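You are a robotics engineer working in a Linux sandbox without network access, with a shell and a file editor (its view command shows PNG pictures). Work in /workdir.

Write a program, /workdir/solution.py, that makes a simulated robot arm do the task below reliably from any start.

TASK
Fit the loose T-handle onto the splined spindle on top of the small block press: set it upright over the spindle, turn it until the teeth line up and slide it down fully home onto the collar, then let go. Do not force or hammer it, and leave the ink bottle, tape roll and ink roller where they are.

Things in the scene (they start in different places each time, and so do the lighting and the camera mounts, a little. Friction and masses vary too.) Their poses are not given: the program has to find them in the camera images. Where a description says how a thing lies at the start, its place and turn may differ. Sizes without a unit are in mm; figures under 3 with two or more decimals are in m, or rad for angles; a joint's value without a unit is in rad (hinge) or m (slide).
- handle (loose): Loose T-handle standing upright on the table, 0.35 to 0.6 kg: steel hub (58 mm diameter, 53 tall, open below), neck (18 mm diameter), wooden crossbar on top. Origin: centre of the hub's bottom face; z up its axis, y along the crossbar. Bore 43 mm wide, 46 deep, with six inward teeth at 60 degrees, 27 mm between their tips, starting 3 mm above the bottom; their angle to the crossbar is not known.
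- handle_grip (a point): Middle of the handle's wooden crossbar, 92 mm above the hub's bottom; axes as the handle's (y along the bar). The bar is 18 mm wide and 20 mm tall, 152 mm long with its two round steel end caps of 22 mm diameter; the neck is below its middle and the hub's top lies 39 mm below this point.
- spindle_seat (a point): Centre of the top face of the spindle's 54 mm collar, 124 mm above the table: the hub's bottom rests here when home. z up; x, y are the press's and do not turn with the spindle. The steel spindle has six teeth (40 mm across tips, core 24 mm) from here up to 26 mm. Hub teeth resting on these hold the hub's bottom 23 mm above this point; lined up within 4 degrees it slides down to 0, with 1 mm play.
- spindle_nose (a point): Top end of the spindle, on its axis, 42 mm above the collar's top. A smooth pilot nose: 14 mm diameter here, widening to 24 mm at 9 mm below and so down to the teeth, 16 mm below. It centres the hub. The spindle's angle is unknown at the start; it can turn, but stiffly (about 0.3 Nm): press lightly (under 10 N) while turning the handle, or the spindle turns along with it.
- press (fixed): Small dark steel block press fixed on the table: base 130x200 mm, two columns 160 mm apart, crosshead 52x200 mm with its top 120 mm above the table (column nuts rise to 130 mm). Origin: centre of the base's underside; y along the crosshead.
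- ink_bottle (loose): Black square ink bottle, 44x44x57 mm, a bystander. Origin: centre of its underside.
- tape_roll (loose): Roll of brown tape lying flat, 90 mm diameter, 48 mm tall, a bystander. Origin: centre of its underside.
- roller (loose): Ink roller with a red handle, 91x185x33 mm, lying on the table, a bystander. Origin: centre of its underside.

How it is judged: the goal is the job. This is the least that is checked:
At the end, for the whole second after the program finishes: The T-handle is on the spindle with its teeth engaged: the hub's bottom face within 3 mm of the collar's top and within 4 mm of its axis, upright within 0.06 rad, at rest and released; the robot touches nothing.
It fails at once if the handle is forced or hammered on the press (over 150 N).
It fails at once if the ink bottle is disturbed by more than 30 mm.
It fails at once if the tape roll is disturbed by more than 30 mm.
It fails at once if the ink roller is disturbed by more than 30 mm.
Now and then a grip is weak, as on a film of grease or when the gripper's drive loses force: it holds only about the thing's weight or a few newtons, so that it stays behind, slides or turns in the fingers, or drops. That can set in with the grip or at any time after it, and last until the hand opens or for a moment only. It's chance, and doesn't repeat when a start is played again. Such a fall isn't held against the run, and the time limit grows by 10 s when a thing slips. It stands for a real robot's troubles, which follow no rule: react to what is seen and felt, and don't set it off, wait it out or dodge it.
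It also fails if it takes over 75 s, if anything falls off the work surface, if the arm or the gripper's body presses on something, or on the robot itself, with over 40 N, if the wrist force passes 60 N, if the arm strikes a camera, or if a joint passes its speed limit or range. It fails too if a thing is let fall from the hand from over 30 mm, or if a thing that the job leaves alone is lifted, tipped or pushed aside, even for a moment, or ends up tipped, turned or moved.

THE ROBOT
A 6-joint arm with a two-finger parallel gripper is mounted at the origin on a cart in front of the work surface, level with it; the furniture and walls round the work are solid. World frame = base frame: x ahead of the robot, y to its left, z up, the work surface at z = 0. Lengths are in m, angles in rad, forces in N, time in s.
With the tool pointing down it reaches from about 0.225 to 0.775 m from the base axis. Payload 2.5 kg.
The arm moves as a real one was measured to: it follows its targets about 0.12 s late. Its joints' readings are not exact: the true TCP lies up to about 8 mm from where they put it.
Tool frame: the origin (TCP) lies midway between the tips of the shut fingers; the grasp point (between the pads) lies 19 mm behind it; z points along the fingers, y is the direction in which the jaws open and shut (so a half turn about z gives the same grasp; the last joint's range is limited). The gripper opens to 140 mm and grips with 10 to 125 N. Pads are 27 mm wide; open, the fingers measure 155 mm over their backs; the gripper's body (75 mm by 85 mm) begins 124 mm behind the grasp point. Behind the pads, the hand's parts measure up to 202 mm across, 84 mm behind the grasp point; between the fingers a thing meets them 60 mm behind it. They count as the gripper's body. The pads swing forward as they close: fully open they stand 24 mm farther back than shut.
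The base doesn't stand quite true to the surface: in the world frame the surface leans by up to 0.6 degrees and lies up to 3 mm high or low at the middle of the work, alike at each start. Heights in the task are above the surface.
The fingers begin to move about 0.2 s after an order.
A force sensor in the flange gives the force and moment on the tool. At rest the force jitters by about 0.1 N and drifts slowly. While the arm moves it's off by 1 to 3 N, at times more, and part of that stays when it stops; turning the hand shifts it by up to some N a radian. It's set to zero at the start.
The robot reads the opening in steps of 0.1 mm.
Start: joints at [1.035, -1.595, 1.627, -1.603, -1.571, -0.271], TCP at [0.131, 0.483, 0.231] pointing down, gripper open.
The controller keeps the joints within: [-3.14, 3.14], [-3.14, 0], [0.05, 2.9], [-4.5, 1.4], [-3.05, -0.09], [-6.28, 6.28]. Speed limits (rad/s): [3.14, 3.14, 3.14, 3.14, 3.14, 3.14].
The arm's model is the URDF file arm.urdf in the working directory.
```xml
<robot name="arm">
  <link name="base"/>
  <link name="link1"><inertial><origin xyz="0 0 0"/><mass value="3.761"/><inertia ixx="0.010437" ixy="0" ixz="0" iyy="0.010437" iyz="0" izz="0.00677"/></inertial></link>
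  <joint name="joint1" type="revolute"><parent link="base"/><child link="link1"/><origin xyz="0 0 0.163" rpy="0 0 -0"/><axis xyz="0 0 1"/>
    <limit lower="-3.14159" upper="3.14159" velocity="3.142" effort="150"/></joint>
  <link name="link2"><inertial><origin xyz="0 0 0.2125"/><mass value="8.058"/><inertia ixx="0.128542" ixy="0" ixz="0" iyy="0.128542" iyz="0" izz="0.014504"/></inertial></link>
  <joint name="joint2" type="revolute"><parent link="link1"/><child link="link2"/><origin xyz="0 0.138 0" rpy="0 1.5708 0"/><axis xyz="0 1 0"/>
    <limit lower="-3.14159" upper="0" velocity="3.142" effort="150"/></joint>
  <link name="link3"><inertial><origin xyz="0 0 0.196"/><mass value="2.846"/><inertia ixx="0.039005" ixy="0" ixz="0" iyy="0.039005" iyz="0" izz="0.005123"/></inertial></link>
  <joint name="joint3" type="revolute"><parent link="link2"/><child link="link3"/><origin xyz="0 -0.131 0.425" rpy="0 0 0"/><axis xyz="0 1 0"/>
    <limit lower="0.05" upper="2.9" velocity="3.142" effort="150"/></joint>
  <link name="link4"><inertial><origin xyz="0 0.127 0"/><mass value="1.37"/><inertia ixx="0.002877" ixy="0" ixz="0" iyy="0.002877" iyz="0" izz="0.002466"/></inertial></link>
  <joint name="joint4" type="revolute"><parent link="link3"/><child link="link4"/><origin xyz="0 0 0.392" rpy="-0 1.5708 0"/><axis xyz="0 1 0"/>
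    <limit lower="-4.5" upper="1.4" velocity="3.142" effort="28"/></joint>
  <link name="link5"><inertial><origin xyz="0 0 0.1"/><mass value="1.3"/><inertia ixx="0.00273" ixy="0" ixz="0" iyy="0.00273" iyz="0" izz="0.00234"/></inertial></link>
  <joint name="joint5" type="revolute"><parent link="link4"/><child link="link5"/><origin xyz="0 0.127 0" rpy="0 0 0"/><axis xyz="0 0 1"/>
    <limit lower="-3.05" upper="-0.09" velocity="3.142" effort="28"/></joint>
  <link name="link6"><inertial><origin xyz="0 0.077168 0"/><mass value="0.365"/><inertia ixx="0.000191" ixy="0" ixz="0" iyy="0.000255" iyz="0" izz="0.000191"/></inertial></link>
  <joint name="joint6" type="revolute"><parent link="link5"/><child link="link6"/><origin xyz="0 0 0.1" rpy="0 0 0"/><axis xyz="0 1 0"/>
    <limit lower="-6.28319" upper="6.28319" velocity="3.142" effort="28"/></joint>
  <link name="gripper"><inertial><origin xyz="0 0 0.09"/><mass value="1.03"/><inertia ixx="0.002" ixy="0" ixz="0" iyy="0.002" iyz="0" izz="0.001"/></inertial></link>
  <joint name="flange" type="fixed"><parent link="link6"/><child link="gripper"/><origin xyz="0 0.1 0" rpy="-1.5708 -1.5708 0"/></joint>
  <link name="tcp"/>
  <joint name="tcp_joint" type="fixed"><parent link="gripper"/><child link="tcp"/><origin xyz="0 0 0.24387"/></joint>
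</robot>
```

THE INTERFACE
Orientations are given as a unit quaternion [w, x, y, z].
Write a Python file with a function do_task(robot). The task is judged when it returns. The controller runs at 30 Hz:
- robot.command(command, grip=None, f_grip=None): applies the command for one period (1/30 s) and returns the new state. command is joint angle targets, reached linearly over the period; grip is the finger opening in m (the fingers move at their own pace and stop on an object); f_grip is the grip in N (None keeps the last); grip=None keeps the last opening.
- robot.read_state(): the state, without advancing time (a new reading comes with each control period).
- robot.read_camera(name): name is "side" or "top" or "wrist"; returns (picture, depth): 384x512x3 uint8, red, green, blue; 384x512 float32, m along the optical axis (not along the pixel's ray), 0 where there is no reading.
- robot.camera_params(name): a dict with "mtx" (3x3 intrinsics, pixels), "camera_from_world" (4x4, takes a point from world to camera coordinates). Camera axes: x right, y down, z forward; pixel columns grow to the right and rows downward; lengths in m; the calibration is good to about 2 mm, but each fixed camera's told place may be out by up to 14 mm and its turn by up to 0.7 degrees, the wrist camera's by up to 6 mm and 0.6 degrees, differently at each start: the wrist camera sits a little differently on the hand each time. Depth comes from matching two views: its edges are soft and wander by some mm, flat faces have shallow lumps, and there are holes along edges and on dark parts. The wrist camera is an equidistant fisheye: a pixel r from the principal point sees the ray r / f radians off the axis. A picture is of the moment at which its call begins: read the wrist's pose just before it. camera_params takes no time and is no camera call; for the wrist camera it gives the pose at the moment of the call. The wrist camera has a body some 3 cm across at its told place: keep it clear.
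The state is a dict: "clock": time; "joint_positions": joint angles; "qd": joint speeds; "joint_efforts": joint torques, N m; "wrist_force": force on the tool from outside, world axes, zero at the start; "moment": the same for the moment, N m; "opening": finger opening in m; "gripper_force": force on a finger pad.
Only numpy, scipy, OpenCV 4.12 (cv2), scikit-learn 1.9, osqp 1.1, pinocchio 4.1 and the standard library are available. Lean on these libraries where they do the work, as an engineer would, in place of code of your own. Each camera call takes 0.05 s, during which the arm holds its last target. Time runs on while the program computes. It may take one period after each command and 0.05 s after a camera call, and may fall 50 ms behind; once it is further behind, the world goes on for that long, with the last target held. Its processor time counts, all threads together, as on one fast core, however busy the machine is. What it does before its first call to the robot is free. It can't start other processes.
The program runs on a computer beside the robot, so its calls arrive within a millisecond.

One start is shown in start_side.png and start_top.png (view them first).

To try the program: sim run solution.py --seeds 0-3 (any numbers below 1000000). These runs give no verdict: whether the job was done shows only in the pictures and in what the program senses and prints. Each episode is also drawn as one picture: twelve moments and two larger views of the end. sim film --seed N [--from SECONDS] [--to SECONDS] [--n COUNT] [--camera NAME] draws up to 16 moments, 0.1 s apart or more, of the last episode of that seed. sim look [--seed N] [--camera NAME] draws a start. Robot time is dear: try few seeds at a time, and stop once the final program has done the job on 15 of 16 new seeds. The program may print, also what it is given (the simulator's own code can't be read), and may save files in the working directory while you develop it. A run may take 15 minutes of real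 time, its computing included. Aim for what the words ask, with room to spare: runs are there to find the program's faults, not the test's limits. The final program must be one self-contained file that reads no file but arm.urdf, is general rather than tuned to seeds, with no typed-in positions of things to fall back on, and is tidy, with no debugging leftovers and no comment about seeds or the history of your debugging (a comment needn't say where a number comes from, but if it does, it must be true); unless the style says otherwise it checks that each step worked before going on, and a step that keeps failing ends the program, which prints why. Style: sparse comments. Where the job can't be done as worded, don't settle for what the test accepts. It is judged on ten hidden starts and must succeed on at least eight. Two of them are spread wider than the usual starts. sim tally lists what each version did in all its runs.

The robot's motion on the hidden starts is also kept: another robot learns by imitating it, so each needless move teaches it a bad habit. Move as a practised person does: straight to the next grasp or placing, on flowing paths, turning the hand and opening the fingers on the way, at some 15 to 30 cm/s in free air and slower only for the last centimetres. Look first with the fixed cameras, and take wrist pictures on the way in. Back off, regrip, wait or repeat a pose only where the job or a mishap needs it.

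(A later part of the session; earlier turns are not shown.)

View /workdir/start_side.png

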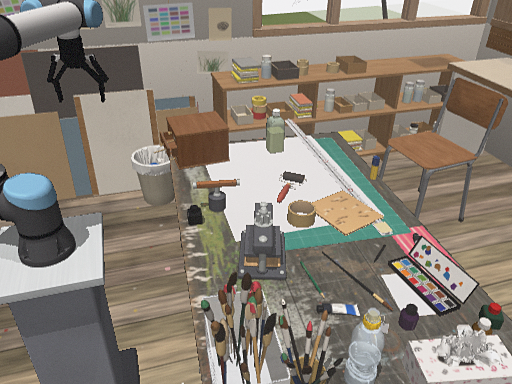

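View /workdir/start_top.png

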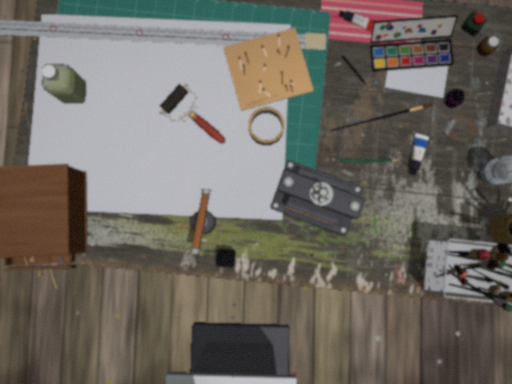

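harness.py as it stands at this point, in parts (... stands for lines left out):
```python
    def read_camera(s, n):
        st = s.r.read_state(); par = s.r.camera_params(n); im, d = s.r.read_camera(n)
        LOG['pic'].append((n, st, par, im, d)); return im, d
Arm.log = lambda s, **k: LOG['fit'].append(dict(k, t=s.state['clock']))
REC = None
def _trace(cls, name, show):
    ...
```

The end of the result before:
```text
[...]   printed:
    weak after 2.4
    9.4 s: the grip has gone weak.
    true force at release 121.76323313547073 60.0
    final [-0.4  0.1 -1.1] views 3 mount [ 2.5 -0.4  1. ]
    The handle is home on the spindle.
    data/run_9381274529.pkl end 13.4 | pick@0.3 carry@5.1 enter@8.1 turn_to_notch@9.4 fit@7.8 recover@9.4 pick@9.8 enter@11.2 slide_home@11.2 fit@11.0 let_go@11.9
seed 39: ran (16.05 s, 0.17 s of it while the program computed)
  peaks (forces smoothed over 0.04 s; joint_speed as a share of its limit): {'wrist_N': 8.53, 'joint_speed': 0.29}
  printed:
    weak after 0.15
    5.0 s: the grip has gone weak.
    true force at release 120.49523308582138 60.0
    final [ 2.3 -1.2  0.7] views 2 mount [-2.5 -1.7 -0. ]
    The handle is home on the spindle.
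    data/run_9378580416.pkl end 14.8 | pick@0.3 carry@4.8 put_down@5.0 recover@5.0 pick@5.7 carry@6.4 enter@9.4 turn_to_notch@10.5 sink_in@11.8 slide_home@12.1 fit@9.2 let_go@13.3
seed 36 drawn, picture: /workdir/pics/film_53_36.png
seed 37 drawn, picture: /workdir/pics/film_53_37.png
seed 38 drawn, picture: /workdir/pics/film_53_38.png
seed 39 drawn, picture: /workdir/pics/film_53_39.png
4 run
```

```bash
cd /workdir; python3 - <<'E'
s=open('solution.py').read()
def rep(a,b):
    global s
    assert s.count(a)==1,a
    s=s.replace(a,b)
def between(a,b,new):
    global s
    i=s.index(a);j=s.index(b,i) if b else len(s);s=s[:i]+new+s[j:]
between("        arm.log(","        if arm.empty","")
between("    def let_go","    def put_down",'''    def let_go(self):
        """Open the hand, withdraw, and check that the handle stands fully home."""
        arm = self.arm
        arm.open()
        rise = self.seat[2] + BAR_TOP + 0.04 - arm.target.p[2]
        if rise > 0.01:
            arm.shift(rise * UP)
        self.camera.shoot()
        self.bar = self.camera.find_bar(self.seat + (BAR_TOP + 0.01) * UP)
        if self.bar is None or not self.is_home():
            raise Mishap("the handle is not fully home")

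''')
rep("""    def carry_yaw""","""    def is_home(self):
        return self.on_spindle() and self.bar.top[2] - BAR_TOP - self.seat[2] < 0.0025

    def carry_yaw""")
between("    def recover","def do_task",'''    def recover(self):
        """Bring the handle to rest, open the hand, and find where the handle stands."""
        arm, camera = self.arm, self.camera
        arm.brake()
        camera.shoot()
        held = arm.holding and self.hub is not None and camera.held_handle()
        if held:
            self.hub, self.pitch = held
            hub = self.hub_position()
            if flat_distance(hub, self.seat) > 0.01 or hub[2] > self.seat[2] + ON_TEETH + 0.011:
                self.put_down()
        arm.open()
        if held:
            camera.shoot()
            held = camera.held_handle()
        if held and abs(held[1] - self.pitch) < 0.03:
            self.hub = held[0]
            self.bar = Bar(self.hub_position() + BAR_TOP * UP, heading(arm.target.R[:, 0]))
        else:
            self.bar = self.search()

    def run(self):
        for attempt in range(ATTEMPTS):
            try:
                if attempt:
                    self.recover()
                if not self.on_spindle():
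                    self.pick()
                    self.carry()
                    self.fit(ENTRY_SPEED)
                elif not self.is_home():
                    self.pick()
                    self.arm.shift(0.005 * UP)
                    self.fit(0.0)
                self.let_go()
                print("The handle is home on the spindle.")
                return
            except Mishap as why:
                print(f"At {self.arm.clock:.1f} s {why}.")
        raise Lost("too many mishaps")


''')
open('solution.py','w').write(s)
h=open('harness.py').read()
h=h.replace("Arm.log = lambda s, **k: LOG['fit'].append(dict(k, t=s.state['clock']))","""_mv=Touch.move
def _move(s,*a,**k):
    _mv(s,*a,**k)
    LOG['fit'].append(dict(t=s.arm.state['clock'],gap=s.gap,push=s.push,side=s.side,torque=s.wrench[5],turned=s.turned,sink=s.sink,touching=s.bearing,hub=s.position))
Touch.move=_move""")
open('harness.py','w').write(h)
E
cat -n solution.py | sed -n 1,470p
```

```bash
cd /workdir; cat -n solution.py | sed -n '470,$p'
```

```text
     1	"""Fit the loose T-handle onto the splined spindle of the block press."""
     2	from collections import deque
     3	from dataclasses import dataclass
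     4	from itertools import product
     5	
     6	import cv2
     7	import numpy as np
     8	import pinocchio as pin
     9	from scipy.ndimage import uniform_filter1d
    10	from scipy.optimize import least_squares
    11	
    12	cv2.setNumThreads(1)
    13	
    14	DT = 1 / 30
    15	LAG = 0.12
    16	SHOT = 0.05
    17	UP = np.array([0.0, 0.0, 1.0])
    18	
    19	BAR_TOP, BAR_HALF = 0.102, 0.076            # from the hub's bottom and axis
    20	HUB_RADIUS, HUB_MIDDLE = 0.029, 0.0265
    21	HUB_DROP = 0.092 - HUB_MIDDLE               # from the middle of the bar to that of the hub
    22	CROSSHEAD, SEAT = 0.120, 0.124              # above the table
    23	NOSE, ON_TEETH = 0.042, 0.023               # above the seat
    24	PLAY = 0.0012                               # of the hub on the spindle's core, to each side
    25	SOFT_EDGE = 0.002                           # that depth pictures lose at the bar's ends
    26	FLANGE = 0.244                              # behind the TCP
    27	
    28	GRASP_DEPTH = 0.035                         # of the fingertips below the bar's top
    29	HUB_DEPTH = 0.014                           # of the fingertips past the hub's middle
    30	OPEN, WIDE = 0.05, 0.085                    # openings for the crossbar and the hub
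    31	GRIP, TIGHT_GRIP = 60.0, 120.0
    32	SPEED, ACCEL, TURN_RATE = 0.28, 0.6, 1.5
    33	ENTRY_SPEED, PRESS_FORCE, SEARCH_RATE = 0.03, 4.5, 0.45
    34	LOOK_HEIGHT, ATTEMPTS = 0.24, 6
    35	
    36	# The hand opened for the hub, as balls (x, y, z, radius) in the tool frame.
    37	HAND_BALLS = np.array([(0, side * y, z, r) for side in (-1, 1) for y, z, r in [
    38	    (0.046, -0.02, 0.014), (0.048, -0.05, 0.016), (0.058, -0.09, 0.024), (0.05, -0.125, 0.024),
    39	    (0.01, -0.165, 0.042), (0.0, -0.22, 0.045)]])
    40	
    41	CELL = 0.005
    42	MAP_ORIGIN, MAP_SHAPE = np.array([0.2, -0.6]), (130, 240)
    43	
    44	MODEL = pin.buildModelFromUrdf("arm.urdf")
    45	DATA = MODEL.createData()
    46	TCP = MODEL.getFrameId("tcp")
    47	
    48	
    49	class Mishap(Exception):
    50	    """A step did not work; the job is taken up again from what the cameras show."""
    51	
    52	
    53	class Lost(Exception):
    54	    """The job cannot go on."""
    55	
    56	
    57	@dataclass
    58	class Pose:
    59	    p: np.ndarray
    60	    R: np.ndarray
    61	
    62	
    63	@dataclass
    64	class Bar:
    65	    """Middle of the crossbar's top face, and the bar's heading."""
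    66	    top: np.ndarray
    67	    yaw: float
    68	
    69	
    70	def wrap(angle, period=2 * np.pi):
    71	    return (angle + period / 2) % period - period / 2
    72	
    73	
    74	def heading(v):
    75	    return np.arctan2(v[1], v[0])
    76	
    77	
    78	def along(yaw):
    79	    return np.array([np.cos(yaw), np.sin(yaw), 0.0])
    80	
    81	
    82	def pointing_down(yaw):
    83	    return np.column_stack([along(yaw), along(yaw - np.pi / 2), -UP])
    84	
    85	
    86	def flat_distance(a, b):
    87	    return np.linalg.norm(a[..., :2] - b[:2], axis=-1)
    88	
    89	
    90	def to_segment(points, a, b):
    91	    share = np.clip((points - a) @ (b - a) / ((b - a) @ (b - a)), 0, 1)
    92	    return np.linalg.norm(points - a - np.outer(share, b - a), axis=1)
    93	
    94	
    95	def forward(q):
    96	    pin.framesForwardKinematics(MODEL, DATA, q)
    97	    return Pose(DATA.oMf[TCP].translation.copy(), DATA.oMf[TCP].rotation.copy())
    98	
    99	
   100	def inverse(pose, q):
   101	    for _ in range(20):
   102	        now = forward(q)
   103	        error = np.r_[pose.p - now.p, pin.log3(pose.R @ now.R.T)]
   104	        if np.abs(error).max() < 1e-6:
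   105	            return q
   106	        J = pin.computeFrameJacobian(MODEL, DATA, q, TCP, pin.LOCAL_WORLD_ALIGNED)
   107	        q = q + np.clip(np.linalg.solve(J, error), -0.3, 0.3)
   108	    raise Mishap("the pose is out of reach")
   109	
   110	
   111	def arch(a, b, height, rise=0.0, fall=0.0, reserve=0.0):
   112	    """Path up from a, across at height and down to b; rise and fall are its straight ends."""
   113	    height = max(height, a[2], b[2])
   114	    over_a, over_b = np.r_[a[:2], height], np.r_[b[:2], height]
   115	    up, down = max(height - a[2] - rise, 0), max(height - b[2] - fall, 0)
   116	    span = flat_distance(a, b)
   117	    way = (over_b - over_a) / max(span, 1e-9)
   118	    cut = max(span - reserve, 0.3 * span) / max(up + down, 1e-9)
   119	    u = np.linspace(0, 1, 40)[:, None]
   120	    first = over_a - (1 - u) ** 2 * up * UP + u ** 2 * min(cut, 2) * up * way
   121	    second = over_b - (1 - u) ** 2 * min(cut, 2) * down * way - u ** 2 * down * UP
   122	    return np.vstack([a, first, second, b])
   123	
   124	
   125	def curve(a, b, back):
   126	    """Path from a that ends straight along -back at b."""
   127	    u = np.linspace(0, 1, 40)[:, None]
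   128	    return np.vstack([(1 - u) ** 2 * a + 2 * u * (1 - u) * (b + 0.15 * back) + u ** 2 * (b + 0.06 * back), b])
   129	
   130	
   131	def timed(path, end_speed, least):
   132	    """Points of the path 10 ms apart, at smoothly varying speed, taking at least this long."""
   133	    length = np.r_[0, np.cumsum(np.linalg.norm(np.diff(path, axis=0), axis=1) + 1e-9)]
   134	    s, ds = np.linspace(0, length[-1], 200, retstep=True)
   135	
   136	    def at(distances):
   137	        return np.column_stack([np.interp(distances, length, x) for x in path.T])
   138	
   139	    bend = np.linalg.norm(np.diff(at(s), 2, axis=0), axis=1) / ds ** 2
   140	    limit = np.r_[0, np.minimum(SPEED, np.sqrt(1.5 * ACCEL / (bend + 1e-6))), end_speed]
   141	    limit = np.minimum(limit, 0.04 + 2.5 * (s[-1] - s))
   142	    v = np.sqrt((limit ** 2 + 2 * ACCEL * np.abs(s - s[:, None])).min(axis=1))
   143	    t = np.r_[0, np.cumsum(2 * ds / (v[1:] + v[:-1]))]
   144	    t *= max(1, least / t[-1])
   145	    ticks = np.arange(-0.1, t[-1] + (0 if end_speed else 0.1) + 0.01, 0.01)
   146	    s = np.interp(ticks, t, s) + end_speed * np.maximum(ticks - t[-1], 0)
   147	    return at(uniform_filter1d(s, 21, mode="nearest"))
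   148	
   149	
   150	class Move:
   151	    """A path for the TCP, with a turn of the hand between two shares of its time."""
   152	
   153	    def __init__(self, path, R0, R, end_speed=0.0, turning=(0, 0.7)):
   154	        self.R0, self.end, self.turning = R0, Pose(path[-1], R), turning
   155	        self.turn = pin.log3(R @ R0.T)
   156	        self.points = timed(path, end_speed, 1.5 * np.linalg.norm(self.turn) / TURN_RATE / np.ptp(turning))
   157	        self.times = 0.01 * np.arange(len(self.points))
   158	        self.duration = self.times[-1]
   159	
   160	    def at(self, t):
   161	        u = np.interp(t / self.duration, self.turning, (0, 1))
   162	        return Pose(np.array([np.interp(t, self.times, x) for x in self.points.T]),
   163	                    pin.exp3(self.turn * u * u * (3 - 2 * u)) @ self.R0)
   164	
   165	
   166	class Arm:
   167	    def __init__(self, robot):
   168	        self.robot = robot
   169	        self.state = robot.read_state()
   170	        self.q = self.state["joint_positions"].copy()
   171	        self.target = forward(self.q)
   172	        self.goal, self.velocity = self.target, np.zeros(3)
   173	        self.grip, self.grip_force = None, GRIP
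   174	        self.ordered = deque([GRIP], maxlen=12)
   175	
   176	    @property
   177	    def clock(self):
   178	        return self.robot.read_state()["clock"]
   179	
   180	    @property
   181	    def pose(self):
   182	        return forward(self.state["joint_positions"])
   183	
   184	    @property
   185	    def wrench(self):
   186	        return np.r_[self.state["wrist_force"], self.state["moment"]]
   187	
   188	    def step(self, target=None):
   189	        target = target or self.target
   190	        q = inverse(target, self.q)
   191	        if np.abs(q - self.q).max() > 2.8 * DT:
   192	            q = self.q + (q - self.q) * 2.8 * DT / np.abs(q - self.q).max()
   193	            target = forward(q)
   194	        self.velocity += 0.5 * ((target.p - self.target.p) / DT - self.velocity)
   195	        self.q, self.target = q, target
   196	        self.ordered.append(self.grip_force)
   197	        self.state = self.robot.command(q, grip=self.grip, f_grip=self.grip_force)
   198	
   199	    def glide(self, move):
   200	        """Make the move, yielding the time left each period; the caller may look, correct self.goal or break off."""
   201	        self.goal = move.end
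   202	        rough, shift = np.zeros(6), np.zeros(6)
   203	        t, last = 0.0, self.clock
   204	        while True:
   205	            t += DT + min(self.clock - last, SHOT) / 2
   206	            wanted = np.r_[self.goal.p - move.end.p, pin.log3(self.goal.R @ move.end.R.T)]
   207	            rough += 0.3 * (wanted - rough)
   208	            shift += 0.3 * (rough - shift)
   209	            pose = move.at(t)
   210	            self.step(Pose(pose.p + shift[:3], pin.exp3(shift[3:]) @ pose.R))
   211	            last = self.clock
   212	            if t >= move.duration and np.abs(wanted - shift)[:3].max() < 3e-4:
   213	                return
   214	            yield move.duration - t
   215	
   216	    def guarded(self, move):
   217	        """Make the move, stopping if the hand runs into something or loses what it holds."""
   218	        holding, force = self.holding, self.wrench[:3]
   219	        for _ in self.glide(move):
   220	            force += 0.1 * (self.wrench[:3] - force)
   221	            if np.linalg.norm(self.wrench[:3] - force) > 14:
   222	                self.target = self.pose
   223	                self.velocity[:] = 0
   224	                raise Mishap("the hand has run into something")
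   225	            if holding and self.empty:
   226	                raise Mishap("the handle has slipped out")
   227	
   228	    def shift(self, offset):
   229	        self.guarded(Move(np.array([self.target.p, self.target.p + offset]), self.target.R, self.target.R))
   230	
   231	    def brake(self):
   232	        velocity = self.velocity.copy()
   233	        for share in np.linspace(1, 0, 2 + int(np.linalg.norm(velocity) / 0.05))[1:]:
   234	            self.step(Pose(self.target.p + share * velocity * DT, self.target.R))
   235	
   236	    def open(self, width=OPEN):
   237	        self.grip, self.grip_force = width, GRIP
   238	        for _ in range(30):
   239	            if self.state["opening"] > width - 0.015:
   240	                return
   241	            self.step()
   242	        raise Mishap("the fingers do not open")
   243	
   244	    def close(self, width):
   245	        self.grip, self.grip_force = 0.0, GRIP
   246	        openings = []
   247	        for _ in range(40):
   248	            self.step()
   249	            openings.append(self.state["opening"])
   250	            if len(openings) > 2 and np.ptp(openings[-3:]) < 5e-4 and (self.empty or self.state["gripper_force"] > 1):
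   251	                break
   252	        if abs(openings[-1] - width) > 0.006:
   253	            raise Mishap(f"the fingers closed to {openings[-1] * 1000:.0f} mm")
   254	
   255	    @property
   256	    def empty(self):
   257	        return self.state["opening"] < 0.008
   258	
   259	    @property
   260	    def holding(self):
   261	        return self.grip == 0 and not self.empty
   262	
   263	    @property
   264	    def weak(self):
   265	        return self.state["gripper_force"] < 0.75 * min(self.ordered)
   266	
   267	
   268	def rays(K, fisheye):
   269	    v, u = np.mgrid[:384, :512].astype(np.float32)
   270	    x, y = (u - K[0, 2]) / K[0, 0], (v - K[1, 2]) / K[1, 1]
   271	    r = np.hypot(x, y) + 1e-9
   272	    scale = np.tan(r) / r if fisheye else 1
   273	    return np.dstack([x * scale, y * scale, np.ones_like(x)]).astype(np.float32)
   274	
   275	
   276	def raster(points, origin, shape, cell):
   277	    """Greatest height in each cell, -1 where there is no point."""
   278	    ij = np.round((points[:, :2] - origin) / cell).astype(int)
   279	    inside = (ij[:, 0] >= 0) & (ij[:, 1] >= 0) & (ij[:, 0] < shape[0]) & (ij[:, 1] < shape[1])
   280	    heights = np.full(shape[0] * shape[1], -1, np.float32)
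   281	    np.maximum.at(heights, (ij[:, 0] * shape[1] + ij[:, 1])[inside], points[inside, 2].astype(np.float32))
   282	    return heights.reshape(shape)
   283	
   284	
   285	def height_map(robot, name):
   286	    """Heights above the table, as a fixed camera sees them."""
   287	    params = robot.camera_params(name)
   288	    _, depth = robot.read_camera(name)
   289	    T = np.linalg.inv(params["camera_from_world"])
   290	    points = (rays(params["mtx"], False) * depth[..., None])[depth > 0] @ T[:3, :3].T + T[:3, 3]
   291	    low = points[np.abs(points[:, 2]) < 0.04][::23]
   292	    A = np.c_[low[:, :2], np.ones(len(low))]
   293	    plane = np.array([0, 0, np.median(low[:, 2])])
   294	    for tolerance in (0.02, 0.01, 0.005):
   295	        near = np.abs(A @ plane - low[:, 2]) < tolerance
   296	        plane = np.linalg.lstsq(A[near], low[near, 2], rcond=None)[0]
   297	    points[:, 2] -= points[:, :2] @ plane[:2] + plane[2]
   298	    return raster(points, MAP_ORIGIN, MAP_SHAPE, CELL)
   299	
   300	
   301	def find_ridge(heights, low, high, half_length, half_width):
   302	    """Place and heading of a free-standing rectangle with its top between low and high, or None."""
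   303	    inside = ((heights > low) & (heights < high)).astype(np.float32)
   304	    tall = (heights > low - 0.008).astype(np.float32)
   305	    n = int((half_length + 0.025) / CELL)
   306	    x, y = np.mgrid[-n:n + 1, -n:n + 1] * CELL
   307	    best, found = 0.55, None
   308	    for yaw in np.arange(0, np.pi, np.pi / 18):
   309	        c, s, _ = along(yaw)
   310	        outside = np.maximum(np.abs(c * x + s * y) - half_length, np.abs(c * y - s * x) - half_width)
   311	        core, ring = np.float32(outside < -0.001), np.float32((outside > 0.009) & (outside < 0.021))
   312	        score = cv2.filter2D(inside, -1, core / core.sum()) - cv2.filter2D(tall, -1, ring / ring.sum())
   313	        if score.max() > best:
   314	            best = score.max()
   315	            found = MAP_ORIGIN + CELL * np.array(np.unravel_index(score.argmax(), score.shape)), yaw
   316	    return found
   317	
   318	
   319	class WristCamera:
   320	    def __init__(self, arm):
   321	        self.arm = arm
   322	        params = arm.robot.camera_params("wrist")
   323	        tool = arm.pose
   324	        T = np.linalg.inv(params["camera_from_world"])
   325	        self.K = params["mtx"]
   326	        self.mount = Pose(tool.R.T @ (T[:3, 3] - tool.p), tool.R.T @ T[:3, :3])
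   327	        self.rays = rays(self.K, True) @ np.float32(self.mount.R.T)
   328	        self.shoot()
   329	        self.calibrate()
   330	
   331	    def project(self, in_tool):
   332	        P = (in_tool - self.mount.p) @ self.mount.R
   333	        r = np.hypot(P[..., 0], P[..., 1]) + 1e-9
   334	        return P[..., :2] * (np.arctan2(r, P[..., 2]) / r)[..., None] * self.K[0, 0] + self.K[:2, 2]
   335	
   336	    def calibrate(self):
   337	        """Correct the camera's place on the hand from the corners of the fully open fingertips."""
   338	        corners = np.array([[0.0118, side * self.arm.state["opening"] / 2, -0.026] for side in (-1, 1)])
   339	        seen = []
   340	        for (u, v), inward in zip(self.project(corners).round().astype(int), (1, -1)):
   341	            window = np.s_[v - 22:v + 23, u - 22:u + 23]
   342	            grey = np.float32(self.image[window].max(axis=2))
   343	            finger = (self.depth[window] > 0) & (self.depth[window] < 0.25)
   344	            near = cv2.dilate(np.uint8(finger), np.ones((9, 9))) > 0
   345	            if not finger.any() or near.all():
   346	                return
   347	            level = 0.55 * np.median(grey[finger]) + 0.45 * np.median(grey[~near])
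   348	            dark = cv2.resize(np.where(near, grey, 255), None, fx=4, fy=4) < level
   349	            rows, columns = np.nonzero(cv2.morphologyEx(np.uint8(dark), cv2.MORPH_OPEN, np.ones((13, 13))))
   350	            if not len(rows):
   351	                return
   352	            edge = inward * (inward * columns[rows < rows.min() + 28]).max()
   353	            seen.append([u - 22.5 + (edge + 0.5 + inward / 2) / 4, v - 22.5 + rows.min() / 4])
   354	        fit = least_squares(lambda d: (self.project(corners - d) - seen).ravel(), np.zeros(3))
   355	        if np.abs(fit.x).max() < 0.012 and np.abs(fit.fun).max() < 2.5:
   356	            self.mount.p = self.mount.p + fit.x
   357	
   358	    def shoot(self):
   359	        state = self.arm.robot.read_state()
   360	        self.time, self.tool = state["clock"], forward(state["joint_positions"])
   361	        self.image, self.depth = self.arm.robot.read_camera("wrist")
   362	        self.valid = self.depth > 0
   363	        self.in_tool = (self.rays * self.depth[..., None])[self.valid] + np.float32(self.mount.p)
   364	        self.points = cv2.transform(self.in_tool[None], np.c_[self.tool.R, self.tool.p])[0]
   365	
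   366	    def rested(self, seconds):
   367	        return self.arm.clock - self.time > seconds
   368	
   369	    def within(self, centre, radius):
   370	        return (self.points[:, 0] - centre[0]) ** 2 + (self.points[:, 1] - centre[1]) ** 2 < radius ** 2
   371	
   372	    def wooden(self, chosen):
   373	        red, green, blue = np.float32(self.image[self.valid][chosen]).T
   374	        return (red > 1.2 * green) & (red > 1.5 * blue) & (red > 25)
   375	
   376	    def note_hand(self):
   377	        """Remember which pixels the hand and what it holds cover."""
   378	        x, y, z = self.in_tool.T
   379	        hand = np.zeros(self.depth.shape, np.uint8)
   380	        hand[self.valid] = (np.abs(x) < 0.085) & (np.abs(y) < 0.07) & (z < 0.03)
   381	        self.hand = cv2.dilate(hand, np.ones((21, 21)))
   382	
   383	    def sees(self, point):
   384	        tool = self.arm.pose
   385	        u, v = self.project((point - tool.p) @ tool.R).round().astype(int)
   386	        return 20 < u < 492 and 20 < v < 364 and not self.hand[v, u]
   387	
   388	    def find_bar(self, near, radius=0.13, band=0.016):
   389	        """The crossbar of the standing handle, looked for about the point near, or None."""
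   390	        chosen = self.within(near, radius) & (np.abs(self.points[:, 2] - near[2]) < band)
   391	        points, wooden = self.points[chosen], self.wooden(chosen)
   392	        cell, origin = 0.0025, near[:2] - radius
   393	        size = int(2 * radius / cell) + 2
   394	        mask = np.uint8(raster(points, origin, (size, size), cell) > 0)
   395	        mask = cv2.morphologyEx(mask, cv2.MORPH_CLOSE, np.ones((3, 3)))
   396	        mask = cv2.morphologyEx(mask, cv2.MORPH_OPEN, np.ones((5, 5)))
   397	        count, labels = cv2.connectedComponents(mask)
   398	        for label in range(1, count):
   399	            cells = np.argwhere(labels == label) * cell + origin
   400	            centre, sides, angle = cv2.minAreaRect(np.float32(cells))
   401	            if not (0.055 < max(sides) < 0.17 and min(sides) < 0.032):
   402	                continue
   403	            yaw = np.radians(angle) + (sides[1] > sides[0]) * np.pi / 2
   404	            local = np.abs((points - [*centre, 0]) @ pointing_down(yaw))
   405	            inside = (local[:, 0] < max(sides) / 2 + 0.008) & (local[:, 1] < 0.016)
   406	            top = points[inside]
   407	            top = top[np.abs(top[:, 2] - np.median(top[:, 2])) < 0.005]
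   408	            if wooden[inside].mean() < 0.4 or len(top) < 100:
   409	                continue
   410	            middle = top.mean(axis=0, dtype=float)
   411	            axis = along(heading(np.linalg.eigh(np.cov(top[:, :2].T))[1][:, 1]))
   412	            axis *= np.sign(axis @ self.tool.R[:, 0]) or 1
   413	            # The fingers may hide the rear end; the one on the camera's side is in plain view.
   414	            rear, front = np.percentile((top - middle) @ axis, [0.3, 99.7])
   415	            whole = front - rear > 2 * BAR_HALF - 0.012
   416	            if whole or axis @ self.tool.R[:, 0] > 0.7:
   417	                return Bar(middle + (front + SOFT_EDGE - BAR_HALF) * axis, heading(axis))
   418	        return None
   419	
   420	    def find_lying(self, table):
   421	        """Middle of the hub and the axis from there to the crossbar, if the handle has fallen over."""
   422	        raised = (self.points[:, 2] > table + 0.008) & (self.points[:, 2] < table + 0.17)
   423	        points = self.points[raised]
   424	        mask, flags = np.zeros(self.depth.shape, np.uint8), raised.copy()
   425	        flags[raised] = self.wooden(raised)
   426	        mask[self.valid] = flags
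   427	        mask = cv2.morphologyEx(cv2.morphologyEx(mask, cv2.MORPH_CLOSE, np.ones((3, 3))), cv2.MORPH_OPEN, np.ones((5, 5)))
   428	        labels = cv2.connectedComponents(mask)[1][self.valid][raised]
   429	        for label in np.flatnonzero(np.bincount(labels, minlength=1)[1:] > 300) + 1:
   430	            wood = np.float64(points[labels == label])
   431	            middle = wood.mean(axis=0)
   432	            frame = np.linalg.eigh(np.cov(wood.T))[1]
   433	            low, high = np.percentile((wood - middle) @ frame, [1, 99], axis=0)
   434	            if not 0.108 < (high - low)[2] < 0.14 or (high - low)[1] > 0.035:
   435	                continue
   436	            ray = middle - self.tool.p - self.tool.R @ self.mount.p
   437	            middle += (high + low)[2] / 2 * frame[:, 2] + 0.007 * ray / np.linalg.norm(ray)
   438	            around = points[np.linalg.norm(points - middle, axis=1) < 0.1] - middle
   439	            angles = np.radians(np.arange(0, 360, 2))
   440	            axes = np.column_stack([np.cos(angles), np.sin(angles)]) @ frame[:, :2].T
   441	            below = -around @ axes.T
   442	            radial = np.sqrt(np.maximum((around ** 2).sum(axis=1)[:, None] - below ** 2, 0))
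   443	            on_hub = (np.abs(below - HUB_DROP) < 0.025) & (np.abs(radial - HUB_RADIUS) < 0.003)
   444	            votes = uniform_filter1d(on_hub.sum(axis=0, dtype=float), 3, mode="wrap")
   445	            if votes.max() > 0.4 * len(wood):
   446	                axis = axes[votes.argmax()]
   447	                return middle - HUB_DROP * axis, axis
   448	        return None
   449	
   450	    def find_seat(self, near):
   451	        """Centre of the collar's top, from the crosshead's height and the spindle's nose, or None."""
   452	        points = self.points[self.within(near, 0.08)]
   453	        level = points[np.abs(points[:, 2] - near[2]) < 0.016, 2]
   454	        if len(level) < 300:
   455	            return None
   456	        seat = np.median(level) + SEAT - CROSSHEAD
   457	        nose = points[np.abs(points[:, 2] - seat - NOSE + 0.004) < 0.007]
   458	        if len(nose) < 40:
   459	            return None
   460	        centre = np.median(nose, axis=0)
   461	        for _ in range(3):
   462	            close = nose[flat_distance(nose, centre) < 0.016]
   463	            if len(close) < 40:
   464	                return None
   465	            centre = close.mean(axis=0, dtype=float)
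   466	        spread = np.sqrt(np.linalg.eigvalsh(np.cov(close[:, :2].T)))
   467	        if spread[0] < 0.0035 or spread[1] > 0.008:
   468	            return None
   469	        # Only the nose's near side shows; its axis lies a little farther along the ray.
   470	        ray = centre - self.tool.p - self.tool.R @ self.mount.p
```

```text
   470	        ray = centre - self.tool.p - self.tool.R @ self.mount.p
   471	        return np.r_[centre[:2] - 0.005 * ray[:2] / ray[2], seat]
   472	
   473	    def held_handle(self):
   474	        """Hub's bottom in the tool frame and the handle's pitch between the pads, or None."""
   475	        x, y, z = self.in_tool.T
   476	        strip = self.in_tool[(np.abs(y) < 0.005) & (z > -0.08) & (z < 0.03) & (x > -0.03) & (x < 0.11)]
   477	        front = strip[(strip[:, 0] > 0.018) & (strip[:, 0] < 0.05)]
   478	        if len(front) < 200:
   479	            return None
   480	        line = np.polyfit(front[:, 0], front[:, 2], 1)
   481	        for tolerance in (0.005, 0.002):
   482	            on = strip[(np.abs(np.polyval(line, strip[:, 0]) - strip[:, 2]) < tolerance) & (strip[:, 0] < 0.055)]
   483	            if len(on) < 200:
   484	                return None
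   485	            line = np.polyfit(on[:, 0], on[:, 2], 1)
   486	        pitch = np.arctan(line[0])
   487	        end = np.sort(strip[np.abs(np.polyval(line, strip[:, 0]) - strip[:, 2]) < 0.004, 0])[-8]
   488	        c, s = np.cos(pitch), np.sin(pitch)
   489	        tip = np.array([end, 0, np.polyval(line, end)])
   490	        return tip + (SOFT_EDGE - BAR_HALF) * np.array([c, 0, s]) + BAR_TOP * np.array([-s, 0, c]), pitch
   491	
   492	
   493	def stripe(a, b, radius):
   494	    """Cells of the height map within radius of the line from a to b."""
   495	    mask = np.zeros(MAP_SHAPE, np.uint8)
   496	    ends = [np.round((p[:2] - MAP_ORIGIN) / CELL).astype(int)[::-1].tolist() for p in (a, b)]
   497	    return cv2.line(mask, *ends, 1, int(2 * radius / CELL)) > 0
   498	
   499	
   500	def beyond(vector, dead_band):
   501	    return vector * max(1 - dead_band / (np.linalg.norm(vector) + 1e-9), 0)
   502	
   503	
   504	class Touch:
   505	    """Small moves of the held hub, and the contact forces on it. Starts with the hub hanging free."""
   506	
   507	    def __init__(self, arm, hub, floor, sink):
   508	        self.arm, self.hub, self.floor = arm, hub, floor
   509	        self.sink, self.rate, self.turned = sink, 0.0, 0.0
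   510	        self.zero, self.wrench, self.bearing = arm.wrench, np.zeros(6), 0
   511	        self.pending = np.zeros(3)
   512	        readings = []
   513	        for _ in range(6):
   514	            self.move()
   515	            readings.append(arm.wrench)
   516	        self.zero, self.wrench = np.mean(readings, axis=0), np.zeros(6)
   517	
   518	    @property
   519	    def gap(self):
   520	        return (self.arm.target.p + self.arm.target.R @ self.hub)[2] - self.floor
   521	
   522	    @property
   523	    def position(self):
   524	        tool = self.arm.pose
   525	        return tool.p + tool.R @ self.hub
   526	
   527	    @property
   528	    def push(self):
   529	        return self.wrench[2]
   530	
   531	    @property
   532	    def side(self):
   533	        """Sideways force, read from the moments, which drift far less as the hand turns."""
   534	        return np.array([-self.wrench[4], self.wrench[3], 0]) / (FLANGE + self.hub[2])
   535	
   536	    def speed_to(self, level):
   537	        return np.clip(5 * (self.gap - level - 0.0005), 0.007, ENTRY_SPEED)
   538	
   539	    def move(self, slide=0.0, rate=0.0):
   540	        """One period of sliding and turning, giving way to torque and working off any pending step."""
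   541	        arm, torque = self.arm, self.wrench[5]
   542	        self.rate += np.clip(rate + 2 * (torque - np.clip(torque, -0.08, 0.08)) - self.rate, -0.1, 0.1)
   543	        self.turned += self.rate * DT
   544	        step, self.pending = 0.25 * self.pending, 0.75 * self.pending
   545	        R = pin.exp3(self.rate * DT * UP) @ arm.target.R
   546	        arm.step(Pose(arm.target.p + (arm.target.R - R) @ self.hub + step + (slide - self.sink * UP) * DT, R))
   547	        self.wrench += 0.6 * (arm.wrench - self.zero - self.wrench)
   548	        if arm.empty:
   549	            raise Mishap("the handle has slipped out")
   550	
   551	    def lower(self, speed, force, slack=0.4, rate=0.0):
   552	        """Sink at speed or, once the hub bears on something, press with force; give way sideways beyond slack."""
   553	        load = np.linalg.norm(self.side)
   554	        if self.bearing and self.push > 1.2:
   555	            self.bearing += 1
   556	            self.sink = np.clip(0.0005 * (force - self.push), -0.01, speed)
   557	        elif self.push > max(1.5 + 100 * self.sink, min(load, 6), 2):
   558	            self.bearing = 1
   559	            self.sink *= -0.7 * LAG / DT        # takes back what the arm still lags behind
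   560	        else:
   561	            self.bearing = 0
   562	            self.sink = min(speed * max(1 - load / 6, 0.3), max(self.sink, 0) + 0.15 * DT)
   563	        self.move(0.0016 * beyond(self.side, slack), rate)
   564	
   565	    def step_off(self, wall):
   566	        """Step from the side of the core that pushes with this force to the middle of the play."""
   567	        self.pending = PLAY * wall / max(np.linalg.norm(wall), 0.3)
   568	
   569	
   570	class Job:
   571	    def __init__(self, robot):
   572	        self.robot = robot
   573	        self.arm = Arm(robot)
   574	        self.camera = WristCamera(self.arm)
   575	        self.heights = height_map(robot, "top")
   576	        press = find_ridge(self.heights, CROSSHEAD - 0.015, SEAT + NOSE + 0.01, 0.1, 0.026)
   577	        bar = find_ridge(self.heights, BAR_TOP - 0.022, BAR_TOP + 0.013, BAR_HALF, 0.009)
   578	        if press is None or bar is None:
   579	            raise Lost(f"the {'handle' if press else 'press'} is not to be seen")
   580	        self.seat = np.r_[press[0], SEAT]
   581	        self.seat_views = []
   582	        self.bar = Bar(np.r_[bar[0], BAR_TOP], bar[1])
   583	        self.first_sight = self.bar.top
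   584	        self.hub, self.pitch, self.standing_pitch = None, 0.0, 0.0
   585	        self.table, self.sense = None, -1
   586	        ends = self.bar.top + np.outer([-1, 1], along(self.bar.yaw)) * BAR_HALF
   587	        self.heights[stripe(*ends, 0.02) | stripe(self.bar.top, self.bar.top, 0.045)] = 0
   588	        self.heights = cv2.medianBlur(self.heights, 3)
   589	
   590	    def register(self):
   591	        """Shift what the top camera saw by its error at the handle, as the wrist camera has found it."""
   592	        error = self.bar.top - self.first_sight
   593	        self.table = error[2]
   594	        self.seat = self.seat + error
   595	        self.heights = np.roll(self.heights, np.round(error[:2] / CELL).astype(int), axis=(0, 1))
   596	
   597	    def clearance(self, a, b, radius):
   598	        """Height of the tallest thing within radius of the way from a to b."""
   599	        return self.heights[stripe(a, b, radius)].max(initial=0)
   600	
   601	    def free_spot(self, near, radius=0.06):
   602	        """The nearest place where the handle can stand on the table and be grasped."""
   603	        def room(blocked):
   604	            return cv2.distanceTransform(np.uint8(~blocked), cv2.DIST_L2, 3) * CELL
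   605	
   606	        off_table = cv2.morphologyEx(np.uint8(self.heights < -0.03), cv2.MORPH_OPEN, np.ones((7, 7))) > 0
   607	        free = (room(off_table | (self.heights > 0.014)) > radius) & (room(self.heights > 0.075) > 0.115)
   608	        spots = np.argwhere(free) * CELL + MAP_ORIGIN
   609	        reach = np.linalg.norm(spots, axis=1)
   610	        spots = spots[(reach > 0.35) & (reach < 0.72)]
   611	        if not len(spots):
   612	            raise Mishap("there is no room on the table")
   613	        return np.r_[spots[flat_distance(spots, near).argmin()], self.table]
   614	
   615	    def hub_position(self):
   616	        return self.arm.target.p + self.arm.target.R @ self.hub
   617	
   618	    def on_spindle(self):
   619	        return flat_distance(self.bar.top, self.seat) < 0.02 and self.bar.top[2] > self.seat[2] + 0.09
   620	
   621	    def is_home(self):
   622	        return self.on_spindle() and self.bar.top[2] - BAR_TOP - self.seat[2] < 0.0025
   623	
   624	    def carry_yaw(self, yaw):
   625	        """The heading nearest to yaw at which the wrist camera sees the spindle come closer."""
   626	        way = heading(self.seat - self.bar.top)
   627	        return way + np.clip(wrap(yaw - way), -1.4, 1.4)
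   628	
   629	    def grasp_yaw(self):
   630	        start = heading(self.arm.target.R[:, 0])
   631	        swing = wrap(heading(self.bar.top) - heading(self.arm.target.p))
   632	
   633	        def turning(yaw):
   634	            turn = wrap(yaw - start)
   635	            later = 0 if self.on_spindle() else abs(wrap(self.carry_yaw(yaw) - yaw))
   636	            camera = self.bar.top + 0.07 * along(yaw)
   637	            crowded = self.clearance(camera, camera, 0.04) > self.bar.top[2] + 0.14
   638	            return abs(turn) + abs(turn - swing) + 2 * later + 10 * crowded
   639	
   640	        return min(self.bar.yaw, self.bar.yaw + np.pi, key=turning)
   641	
   642	    def pick(self):
   643	        arm, camera = self.arm, self.camera
   644	        yaw = self.grasp_yaw()
   645	        start, grasp = arm.target.p, self.bar.top - GRASP_DEPTH * UP
   646	        far = flat_distance(start, grasp) > 0.012 or abs(wrap(yaw - heading(arm.target.R[:, 0]))) > 0.3
   647	        height = max(self.clearance(start, grasp, 0.07), self.bar.top[2]) + 0.045 if far else 0
   648	        arm.grip, self.hub = OPEN, None
   649	        seen = not far
   650	        path = arch(start, grasp, height, GRASP_DEPTH + 0.01, GRASP_DEPTH + 0.025 if far else 0.01)
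   651	        for left in arm.glide(Move(path, arm.target.R, pointing_down(yaw), turning=(0, 0.65))):
   652	            above = arm.pose.p[2] - self.bar.top[2]
   653	            if above > 0.02 and flat_distance(arm.pose.p, grasp) < 0.09 and camera.rested(0.3):
   654	                camera.shoot()
   655	                bar = camera.find_bar(self.bar.top)
   656	                if bar:
   657	                    self.bar, seen = bar, True
   658	                    yaw += wrap(bar.yaw - yaw, np.pi)
   659	                    arm.goal = Pose(bar.top - GRASP_DEPTH * UP, pointing_down(yaw))
   660	            if not seen and arm.target.p[2] < self.bar.top[2] + 0.025 and flat_distance(arm.target.p, grasp) < 0.02:
   661	                raise Mishap("the handle is not where it was expected")
   662	            if left < 0.12:
   663	                arm.grip = 0.0
   664	        if self.table is None:
   665	            self.register()
   666	        arm.close(0.017)
   667	        camera.shoot()
   668	        camera.note_hand()
   669	        held = camera.held_handle()
   670	        if held is None:
   671	            raise Mishap("the crossbar is not between the pads")
   672	        self.hub, self.pitch = held
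   673	        self.standing_pitch = self.pitch
   674	
   675	    def track_hold(self):
   676	        """Update the handle's place in the hand from the last picture; returns how far it moved."""
   677	        held = self.camera.held_handle()
   678	        if held is None:
   679	            raise Mishap("the handle has slipped out")
   680	        moved = np.linalg.norm(held[0] - self.hub)
   681	        share = 1 if moved > 0.0015 else 0.4
   682	        self.hub = self.hub + share * (held[0] - self.hub)
   683	        self.pitch += share * (held[1] - self.pitch)
   684	        return moved
   685	
   686	    def placing(self, hub, yaw):
   687	        """Tool pose that holds the handle upright with the hub's bottom at this point."""
   688	        R = pointing_down(yaw) @ pin.exp3(np.array([0, self.pitch - self.standing_pitch, 0]))
   689	        return Pose(hub - R @ self.hub, R)
   690	
   691	    def note_seat(self):
   692	        seat = self.camera.find_seat(self.seat)
   693	        if seat is not None:
   694	            self.seat_views.append((seat, 1 / max(flat_distance(self.camera.tool.p, seat), 0.08) ** 2))
   695	            seats, weights = zip(*self.seat_views)
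   696	            self.seat = np.average(seats, axis=0, weights=weights)
   697	
   698	    def carry(self):
   699	        arm, camera = self.arm, self.camera
   700	        yaw = self.carry_yaw(heading(arm.target.R[:, 0]))
   701	        hover = (NOSE + 0.01) * UP
   702	        start, goal = arm.target.p, self.placing(self.seat + hover, yaw)
   703	        lifted, self.seat_views = False, self.seat_views[-1:]
   704	        path = arch(start, goal.p, goal.p[2] + 0.015, rise=0.04, reserve=0.08)
   705	        for _ in arm.glide(Move(path, arm.target.R, goal.R, ENTRY_SPEED, turning=(0.15, 0.7))):
   706	            if arm.empty:
   707	                raise Mishap("the handle has slipped out")
   708	            distance = flat_distance(arm.pose.p, self.seat)
   709	            slipping = arm.weak
   710	            in_view = distance < (0.14 if self.seat_views else 0.2) and camera.sees(self.seat + NOSE * UP)
   711	            lifting = not lifted and arm.pose.p[2] > start[2] + 0.012
   712	            if (in_view or lifting or slipping or distance < 0.01) and camera.rested(0.25):
   713	                camera.shoot()
   714	                if in_view:
   715	                    self.note_seat()
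   716	                slipping |= self.track_hold() > 0.004
   717	                lifted |= lifting
   718	                arm.goal = self.placing(self.seat + hover, yaw)
   719	            if slipping:
   720	                arm.grip_force = TIGHT_GRIP
   721	                if distance > 0.15:
   722	                    raise Mishap("the grip has gone weak")
   723	        if not self.seat_views:
   724	            raise Mishap("the spindle was not seen")
   725	
   726	    def enter(self, touch):
   727	        """Lower the hub over the nose until it bears on the teeth or passes between them."""
   728	        wall = np.zeros(3)
   729	        for _ in range(int(5 / DT)):
   730	            if touch.gap < ON_TEETH - 0.004 or (touch.bearing > 3 and touch.gap < ON_TEETH + 0.004):
   731	                touch.step_off(wall)
   732	                return
   733	            if touch.bearing > 30:
   734	                break
   735	            touch.lower(touch.speed_to(ON_TEETH), PRESS_FORCE, 0.8 if touch.bearing else 0.3)
   736	            if touch.push < 1.5:
   737	                wall += 0.25 * beyond(touch.side, 0.35) - 0.05 * wall
   738	        raise Mishap("the hub does not go over the nose")
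   739	
   740	    def turn_to_notch(self, touch):
   741	        """Turn under light pressure until the hub dips; returns the height it rode at, or None."""
   742	        start, crest = touch.turned, touch.position[2]
   743	        for _ in range(int(4 / DT)):
   744	            if self.arm.weak:
   745	                raise Mishap("the grip has gone weak")
   746	            crest = max(crest - 0.0002 * DT, touch.position[2])
   747	            if touch.position[2] < crest - 0.0004:
   748	                return crest
   749	            if abs(touch.turned - start) > 1.3:
   750	                break
   751	            touch.lower(0.008, PRESS_FORCE, 1.0, self.sense * SEARCH_RATE)
   752	        return None
   753	
   754	    def sink_in(self, touch, crest):
   755	        """Ease on through the notch and, if the hub rides off centre, back; returns whether it has gone in."""
   756	        goal, wall, returning = touch.turned + self.sense * 0.05, np.zeros(3), False
   757	        for _ in range(int(2 / DT)):
   758	            if touch.position[2] < crest - 0.0018:
   759	                return True
   760	            if touch.push < 2.5:
   761	                wall += 0.3 * (beyond(touch.side, 0.2) - wall)
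   762	            if touch.bearing > 2 and abs(goal - touch.turned) < 0.015:
   763	                if returning:
   764	                    break
   765	                touch.step_off(wall)
   766	                goal, returning = goal - self.sense * 0.2, True
   767	            limit = 0.3 if touch.bearing or not returning else 0.05
   768	            touch.lower(0.009, PRESS_FORCE, rate=np.clip(8 * (goal - touch.turned), -limit, limit))
   769	        return False
   770	
   771	    def centre(self, touch):
   772	        """Ease off the teeth and feel round the core for its middle."""
   773	        touch.sink, touch.bearing, touch.pending = 0.0, 0, 0.0015 * UP
   774	        for _ in range(9):
   775	            touch.move(0.0016 * beyond(touch.side, 0.3))
   776	        start, middles = self.hub_position(), []
   777	        sag = touch.position - start
   778	        for t in np.arange(0, 1.5, DT):
   779	            orbit = start + 0.0022 * min(t / 0.25, 1) * along(5 * t)
   780	            touch.move((orbit - self.hub_position()) / DT)
   781	            load = np.linalg.norm(touch.side)
   782	            if load > 0.7:
   783	                middles.append(touch.position - sag + touch.side * (PLAY / load + 0.0002))
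   784	        touch.pending = ((np.mean(middles, axis=0) if middles else start) - self.hub_position()) * (1, 1, 0)
   785	        for _ in range(8):
   786	            touch.move()
   787	
   788	    def line_up(self, touch):
   789	        for _ in range(4):
   790	            self.enter(touch)
   791	            if touch.gap < ON_TEETH - 0.004:
   792	                return
   793	            crest = self.turn_to_notch(touch)
   794	            if crest is not None and self.sink_in(touch, crest):
   795	                return
   796	            self.centre(touch)
   797	        self.sense = -self.sense
   798	        raise Mishap("the teeth did not engage")
   799	
   800	    def slide_home(self, touch):
   801	        pressed = 0
   802	        for _ in range(int(6 / DT)):
   803	            touch.lower(touch.speed_to(0), 9.0, 0.6)
   804	            pressed = pressed + 1 if touch.gap < 0.003 and touch.push > 4.5 else 0
   805	            if pressed > 3 or touch.gap < -0.005:
   806	                return
   807	        raise Mishap("the hub sticks on the way down")
   808	
   809	    def fit(self, sink):
   810	        touch = Touch(self.arm, self.hub, self.seat[2], sink)
   811	        self.line_up(touch)
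   812	        self.slide_home(touch)
   813	
   814	    def let_go(self):
   815	        """Open the hand, withdraw, and check that the handle stands fully home."""
   816	        arm = self.arm
   817	        arm.open()
   818	        rise = self.seat[2] + BAR_TOP + 0.04 - arm.target.p[2]
   819	        if rise > 0.01:
   820	            arm.shift(rise * UP)
   821	        self.camera.shoot()
   822	        self.bar = self.camera.find_bar(self.seat + (BAR_TOP + 0.01) * UP)
   823	        if self.bar is None or not self.is_home():
   824	            raise Mishap("the handle is not fully home")
   825	
   826	    def put_down(self):
   827	        """Stand the handle on the table, where it was taken from or on the nearest free spot."""
   828	        arm, camera = self.arm, self.camera
   829	        yaw, hub = heading(arm.target.R[:, 0]), self.hub_position()
   830	        spot = self.free_spot(hub)
   831	        if flat_distance(self.bar.top, hub) < flat_distance(spot, hub) + 0.02 and not self.on_spindle():
   832	            spot = np.r_[self.bar.top[:2], self.table]
   833	        if hub[2] > self.table + 0.012:
   834	            goal = self.placing(spot + 0.008 * UP, yaw)
   835	            height = self.clearance(hub, spot, 0.045) + 0.02 + arm.target.p[2] - hub[2]
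   836	            path = arch(arm.target.p, goal.p, height * (flat_distance(hub, spot) > 0.02), fall=0.04)
   837	            for _ in arm.glide(Move(path, arm.target.R, goal.R, 0.015)):
   838	                if arm.empty:
   839	                    raise Mishap("the handle has slipped out")
   840	                if camera.rested(0.25):
   841	                    camera.shoot()
   842	                    self.track_hold()
   843	                    arm.goal = self.placing(spot + 0.008 * UP, yaw)
   844	        if self.hub_position()[2] > self.table + 0.002:
   845	            self.set_on_table(self.hub)
   846	
   847	    def set_on_table(self, hub):
   848	        touch = Touch(self.arm, hub, self.table, 0.01)
   849	        while not touch.bearing and touch.gap > -0.006:
   850	            touch.lower(0.012, PRESS_FORCE)
   851	
   852	    def passable(self, move, q):
   853	        """Joint angles after the move, or None if it takes the arm past its limits or too close to something."""
   854	        tall = self.heights > 0.014
   855	        cells, tops = np.argwhere(tall) * CELL + MAP_ORIGIN, self.heights[tall] + self.table
   856	        radii = np.r_[HAND_BALLS[:, 3], 0.025, 0.06, 0.06, 0.06]
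   857	        for t in np.linspace(0, move.duration, 14)[1:]:
   858	            pose = move.at(t)
   859	            try:
   860	                q = inverse(pose, q)
   861	            except Mishap:
   862	                return None
   863	            if (q < MODEL.lowerPositionLimit + 0.08).any() or (q > MODEL.upperPositionLimit - 0.08).any():
   864	                return None
   865	            _, _, shoulder, elbow, *wrist = (joint.translation.copy() for joint in DATA.oMi)
   866	            balls = np.vstack([np.vstack([HAND_BALLS[:, :3], self.camera.mount.p]) @ pose.R.T + pose.p, wrist])
   867	            to_things = np.hypot(np.linalg.norm(balls[:, None, :2] - cells, axis=2), np.maximum(balls[:, 2:] - tops, 0))
   868	            upper_arm = shoulder + 0.425 * DATA.oMi[2].rotation[:, 2]
   869	            room = np.minimum.reduce([to_things.min(axis=1) - 0.004, balls[:, 2] - self.table,
   870	                                      to_segment(balls, 0 * UP, 0.2 * UP) - 0.09,
   871	                                      to_segment(balls, shoulder, upper_arm) - 0.07])
   872	            if (room < radii).any() or (to_segment(balls, elbow, wrist[0]) - 0.06 < radii)[:-3].any():
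   873	                return None
   874	        return q
   875	
   876	    def hub_move(self, middle, axis, leans, righting, spot):
   877	        """The least turning way to take the fallen handle by its hub and set it down on spot, or None.
   878	
   879	        The hand leans towards the crossbar to grasp, and tips the handle up by the righting angle.
   880	        Without righting it lays the handle down across the arm's reach, where it is easier to take.
   881	        """
   882	        start, outward = self.arm.target, along(heading(axis))
   883	        jaw = np.cross(UP, outward)
   884	        spins = [spin for spin in np.arange(-3, 5) * np.pi / 4
   885	                 if righting or (spin and abs(np.cos(heading(axis) + spin - heading(spot))) < 0.4)]
   886	        options = []
   887	        for lean, flip in product(leans, (1, -1)):
   888	            back = np.cos(lean) * UP + np.sin(lean) * outward
   889	            R = np.column_stack([flip * np.cross(back, jaw), flip * jaw, -back])
   890	            approach = Move(curve(start.p, middle - HUB_DEPTH * back, back), start.R, R)
   891	            q = self.passable(approach, self.arm.q)
   892	            for spin in spins if q is not None else ():
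   893	                end = pin.exp3(spin * UP) @ pin.exp3(-righting * jaw) @ R
   894	                cost = np.linalg.norm(approach.turn) + np.linalg.norm(pin.log3(end @ R.T)) - 3 * lean
   895	                options.append((cost, approach, q, end))
   896	        drop = HUB_MIDDLE if righting else middle[2] - self.table
   897	        for _, approach, q, end in sorted(options, key=lambda option: option[0]):
   898	            foot = -drop * end[2] - (0, 0, HUB_DEPTH)
   899	            a, b = approach.end.p, spot + 0.012 * UP - end @ foot
   900	            path = arch(a, b, max(self.clearance(a, b, 0.1) + 0.05, 0.12), 0.04, 0.04)
   901	            carry = Move(path, approach.end.R, end, 0.01, turning=(0.1, 0.8))
   902	            if self.passable(carry, q) is not None:
   903	                return approach, carry, foot
   904	        return None
   905	
   906	    def stand_up(self, middle, axis):
   907	        arm, tilt = self.arm, np.arccos(axis[2])
   908	        plan = (self.hub_move(middle, axis, tilt / 2 - np.array([0, 0.15, 0.3]), tilt, self.free_spot(middle))
   909	                or self.hub_move(middle, axis, [0.0], 0.0, self.free_spot(middle, 0.11)))
   910	        if plan is None:
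   911	            raise Lost("the fallen handle lies where the hand cannot take it")
   912	        approach, carry, foot = plan
   913	        arm.grip, self.hub = WIDE, None
   914	        try:
   915	            arm.guarded(approach)
   916	            arm.close(2 * HUB_RADIUS)
   917	            arm.guarded(carry)
   918	            self.set_on_table(foot)
   919	        except Mishap as why:
   920	            print(f"Standing the handle up: {why}.")
   921	            arm.brake()
   922	            if arm.holding and arm.target.p[2] > self.table + 0.065:
   923	                path = arch(arm.target.p, approach.end.p + 0.008 * UP, 0, fall=0.04)
   924	                arm.guarded(Move(path, arm.target.R, approach.end.R))
   925	        arm.open(WIDE)
   926	        path = curve(np.r_[arm.target.p[:2], LOOK_HEIGHT], arm.target.p, -arm.target.R[:, 2])[::-1]
   927	        arm.guarded(Move(path, arm.target.R, self.nearest_down(), turning=(0.1, 1)))
   928	
   929	    def nearest_down(self):
   930	        return pointing_down(heading(self.arm.target.R[:, 1]) + np.pi / 2)
   931	
   932	    def look_from(self, place):
   933	        arm = self.arm
   934	        start = arm.target.p
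   935	        height = max(LOOK_HEIGHT, self.clearance(start, place, 0.08) + 0.04)
   936	        path = arch(start, np.r_[place[:2], height], height, rise=0.1)
   937	        for _ in arm.glide(Move(path, arm.target.R, self.nearest_down(), turning=(0.1, 1))):
   938	            if arm.target.p[2] > 0.18:
   939	                arm.grip = 0.14
   940	
   941	    def newcomer(self):
   942	        """Where the top camera shows something low that was not there at first, or None."""
   943	        heights = height_map(self.robot, "top")
   944	        new = (heights > 0.02) & (heights < 0.115) & (cv2.dilate(self.heights, np.ones((5, 5))) < 0.02)
   945	        depth = cv2.distanceTransform(cv2.medianBlur(np.uint8(new), 3), cv2.DIST_L2, 3)
   946	        return MAP_ORIGIN + CELL * np.array(np.unravel_index(depth.argmax(), MAP_SHAPE)) if depth.max() > 2 else None
   947	
   948	    def search(self):
   949	        """Find the handle after it has left the hand, and stand it up if it has fallen over."""
   950	        arm, camera = self.arm, self.camera
   951	        previous, misses = None, 0
   952	        for _ in range(25):
   953	            camera.shoot()
   954	            table = self.table or 0.0
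   955	            bar = (camera.find_bar(np.r_[arm.target.p[:2], table + BAR_TOP], 0.25)
   956	                   or camera.find_bar(self.seat + (BAR_TOP + 0.01) * UP, band=0.022))
   957	            lying = None if bar or self.table is None else camera.find_lying(table)
   958	            place = bar.top if bar else lying and lying[0]
   959	            if place is None:
   960	                misses += 1
   961	                if misses > 4:
   962	                    break
   963	                if misses == 1 or misses == 3:
   964	                    target = self.newcomer() if misses == 3 else None
   965	                    self.look_from(arm.target.p if target is None else target)
   966	            elif previous is not None and np.linalg.norm(place - previous) < 0.003:
   967	                if bar:
   968	                    return bar
   969	                self.stand_up(*lying)
   970	                place, misses = None, 0
   971	            previous = place
   972	            for _ in range(3):
   973	                arm.step()
   974	        raise Lost("the handle cannot be found")
   975	
   976	    def recover(self):
   977	        """Bring the handle to rest, open the hand, and find where the handle stands."""
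   978	        arm, camera = self.arm, self.camera
   979	        arm.brake()
   980	        camera.shoot()
   981	        held = arm.holding and self.hub is not None and camera.held_handle()
   982	        if held:
   983	            self.hub, self.pitch = held
   984	            hub = self.hub_position()
   985	            if flat_distance(hub, self.seat) > 0.01 or hub[2] > self.seat[2] + ON_TEETH + 0.011:
   986	                self.put_down()
   987	        arm.open()
   988	        if held:
   989	            camera.shoot()
   990	            held = camera.held_handle()
   991	        if held and abs(held[1] - self.pitch) < 0.03:
   992	            self.hub = held[0]
   993	            self.bar = Bar(self.hub_position() + BAR_TOP * UP, heading(arm.target.R[:, 0]))
   994	        else:
   995	            self.bar = self.search()
   996	
   997	    def run(self):
   998	        for attempt in range(ATTEMPTS):
   999	            try:
  1000	                if attempt:
  1001	                    self.recover()
  1002	                if not self.on_spindle():
  1003	                    self.pick()
  1004	                    self.carry()
  1005	                    self.fit(ENTRY_SPEED)
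  1006	                elif not self.is_home():
  1007	                    self.pick()
  1008	                    self.arm.shift(0.005 * UP)
  1009	                    self.fit(0.0)
  1010	                self.let_go()
  1011	                print("The handle is home on the spindle.")
  1012	                return
  1013	            except Mishap as why:
  1014	                print(f"At {self.arm.clock:.1f} s {why}.")
  1015	        raise Lost("too many mishaps")
  1016	
  1017	
  1018	def do_task(robot):
  1019	    try:
  1020	        Job(robot).run()
  1021	    except Lost as why:
  1022	        print(f"Giving up: {why}.")
```

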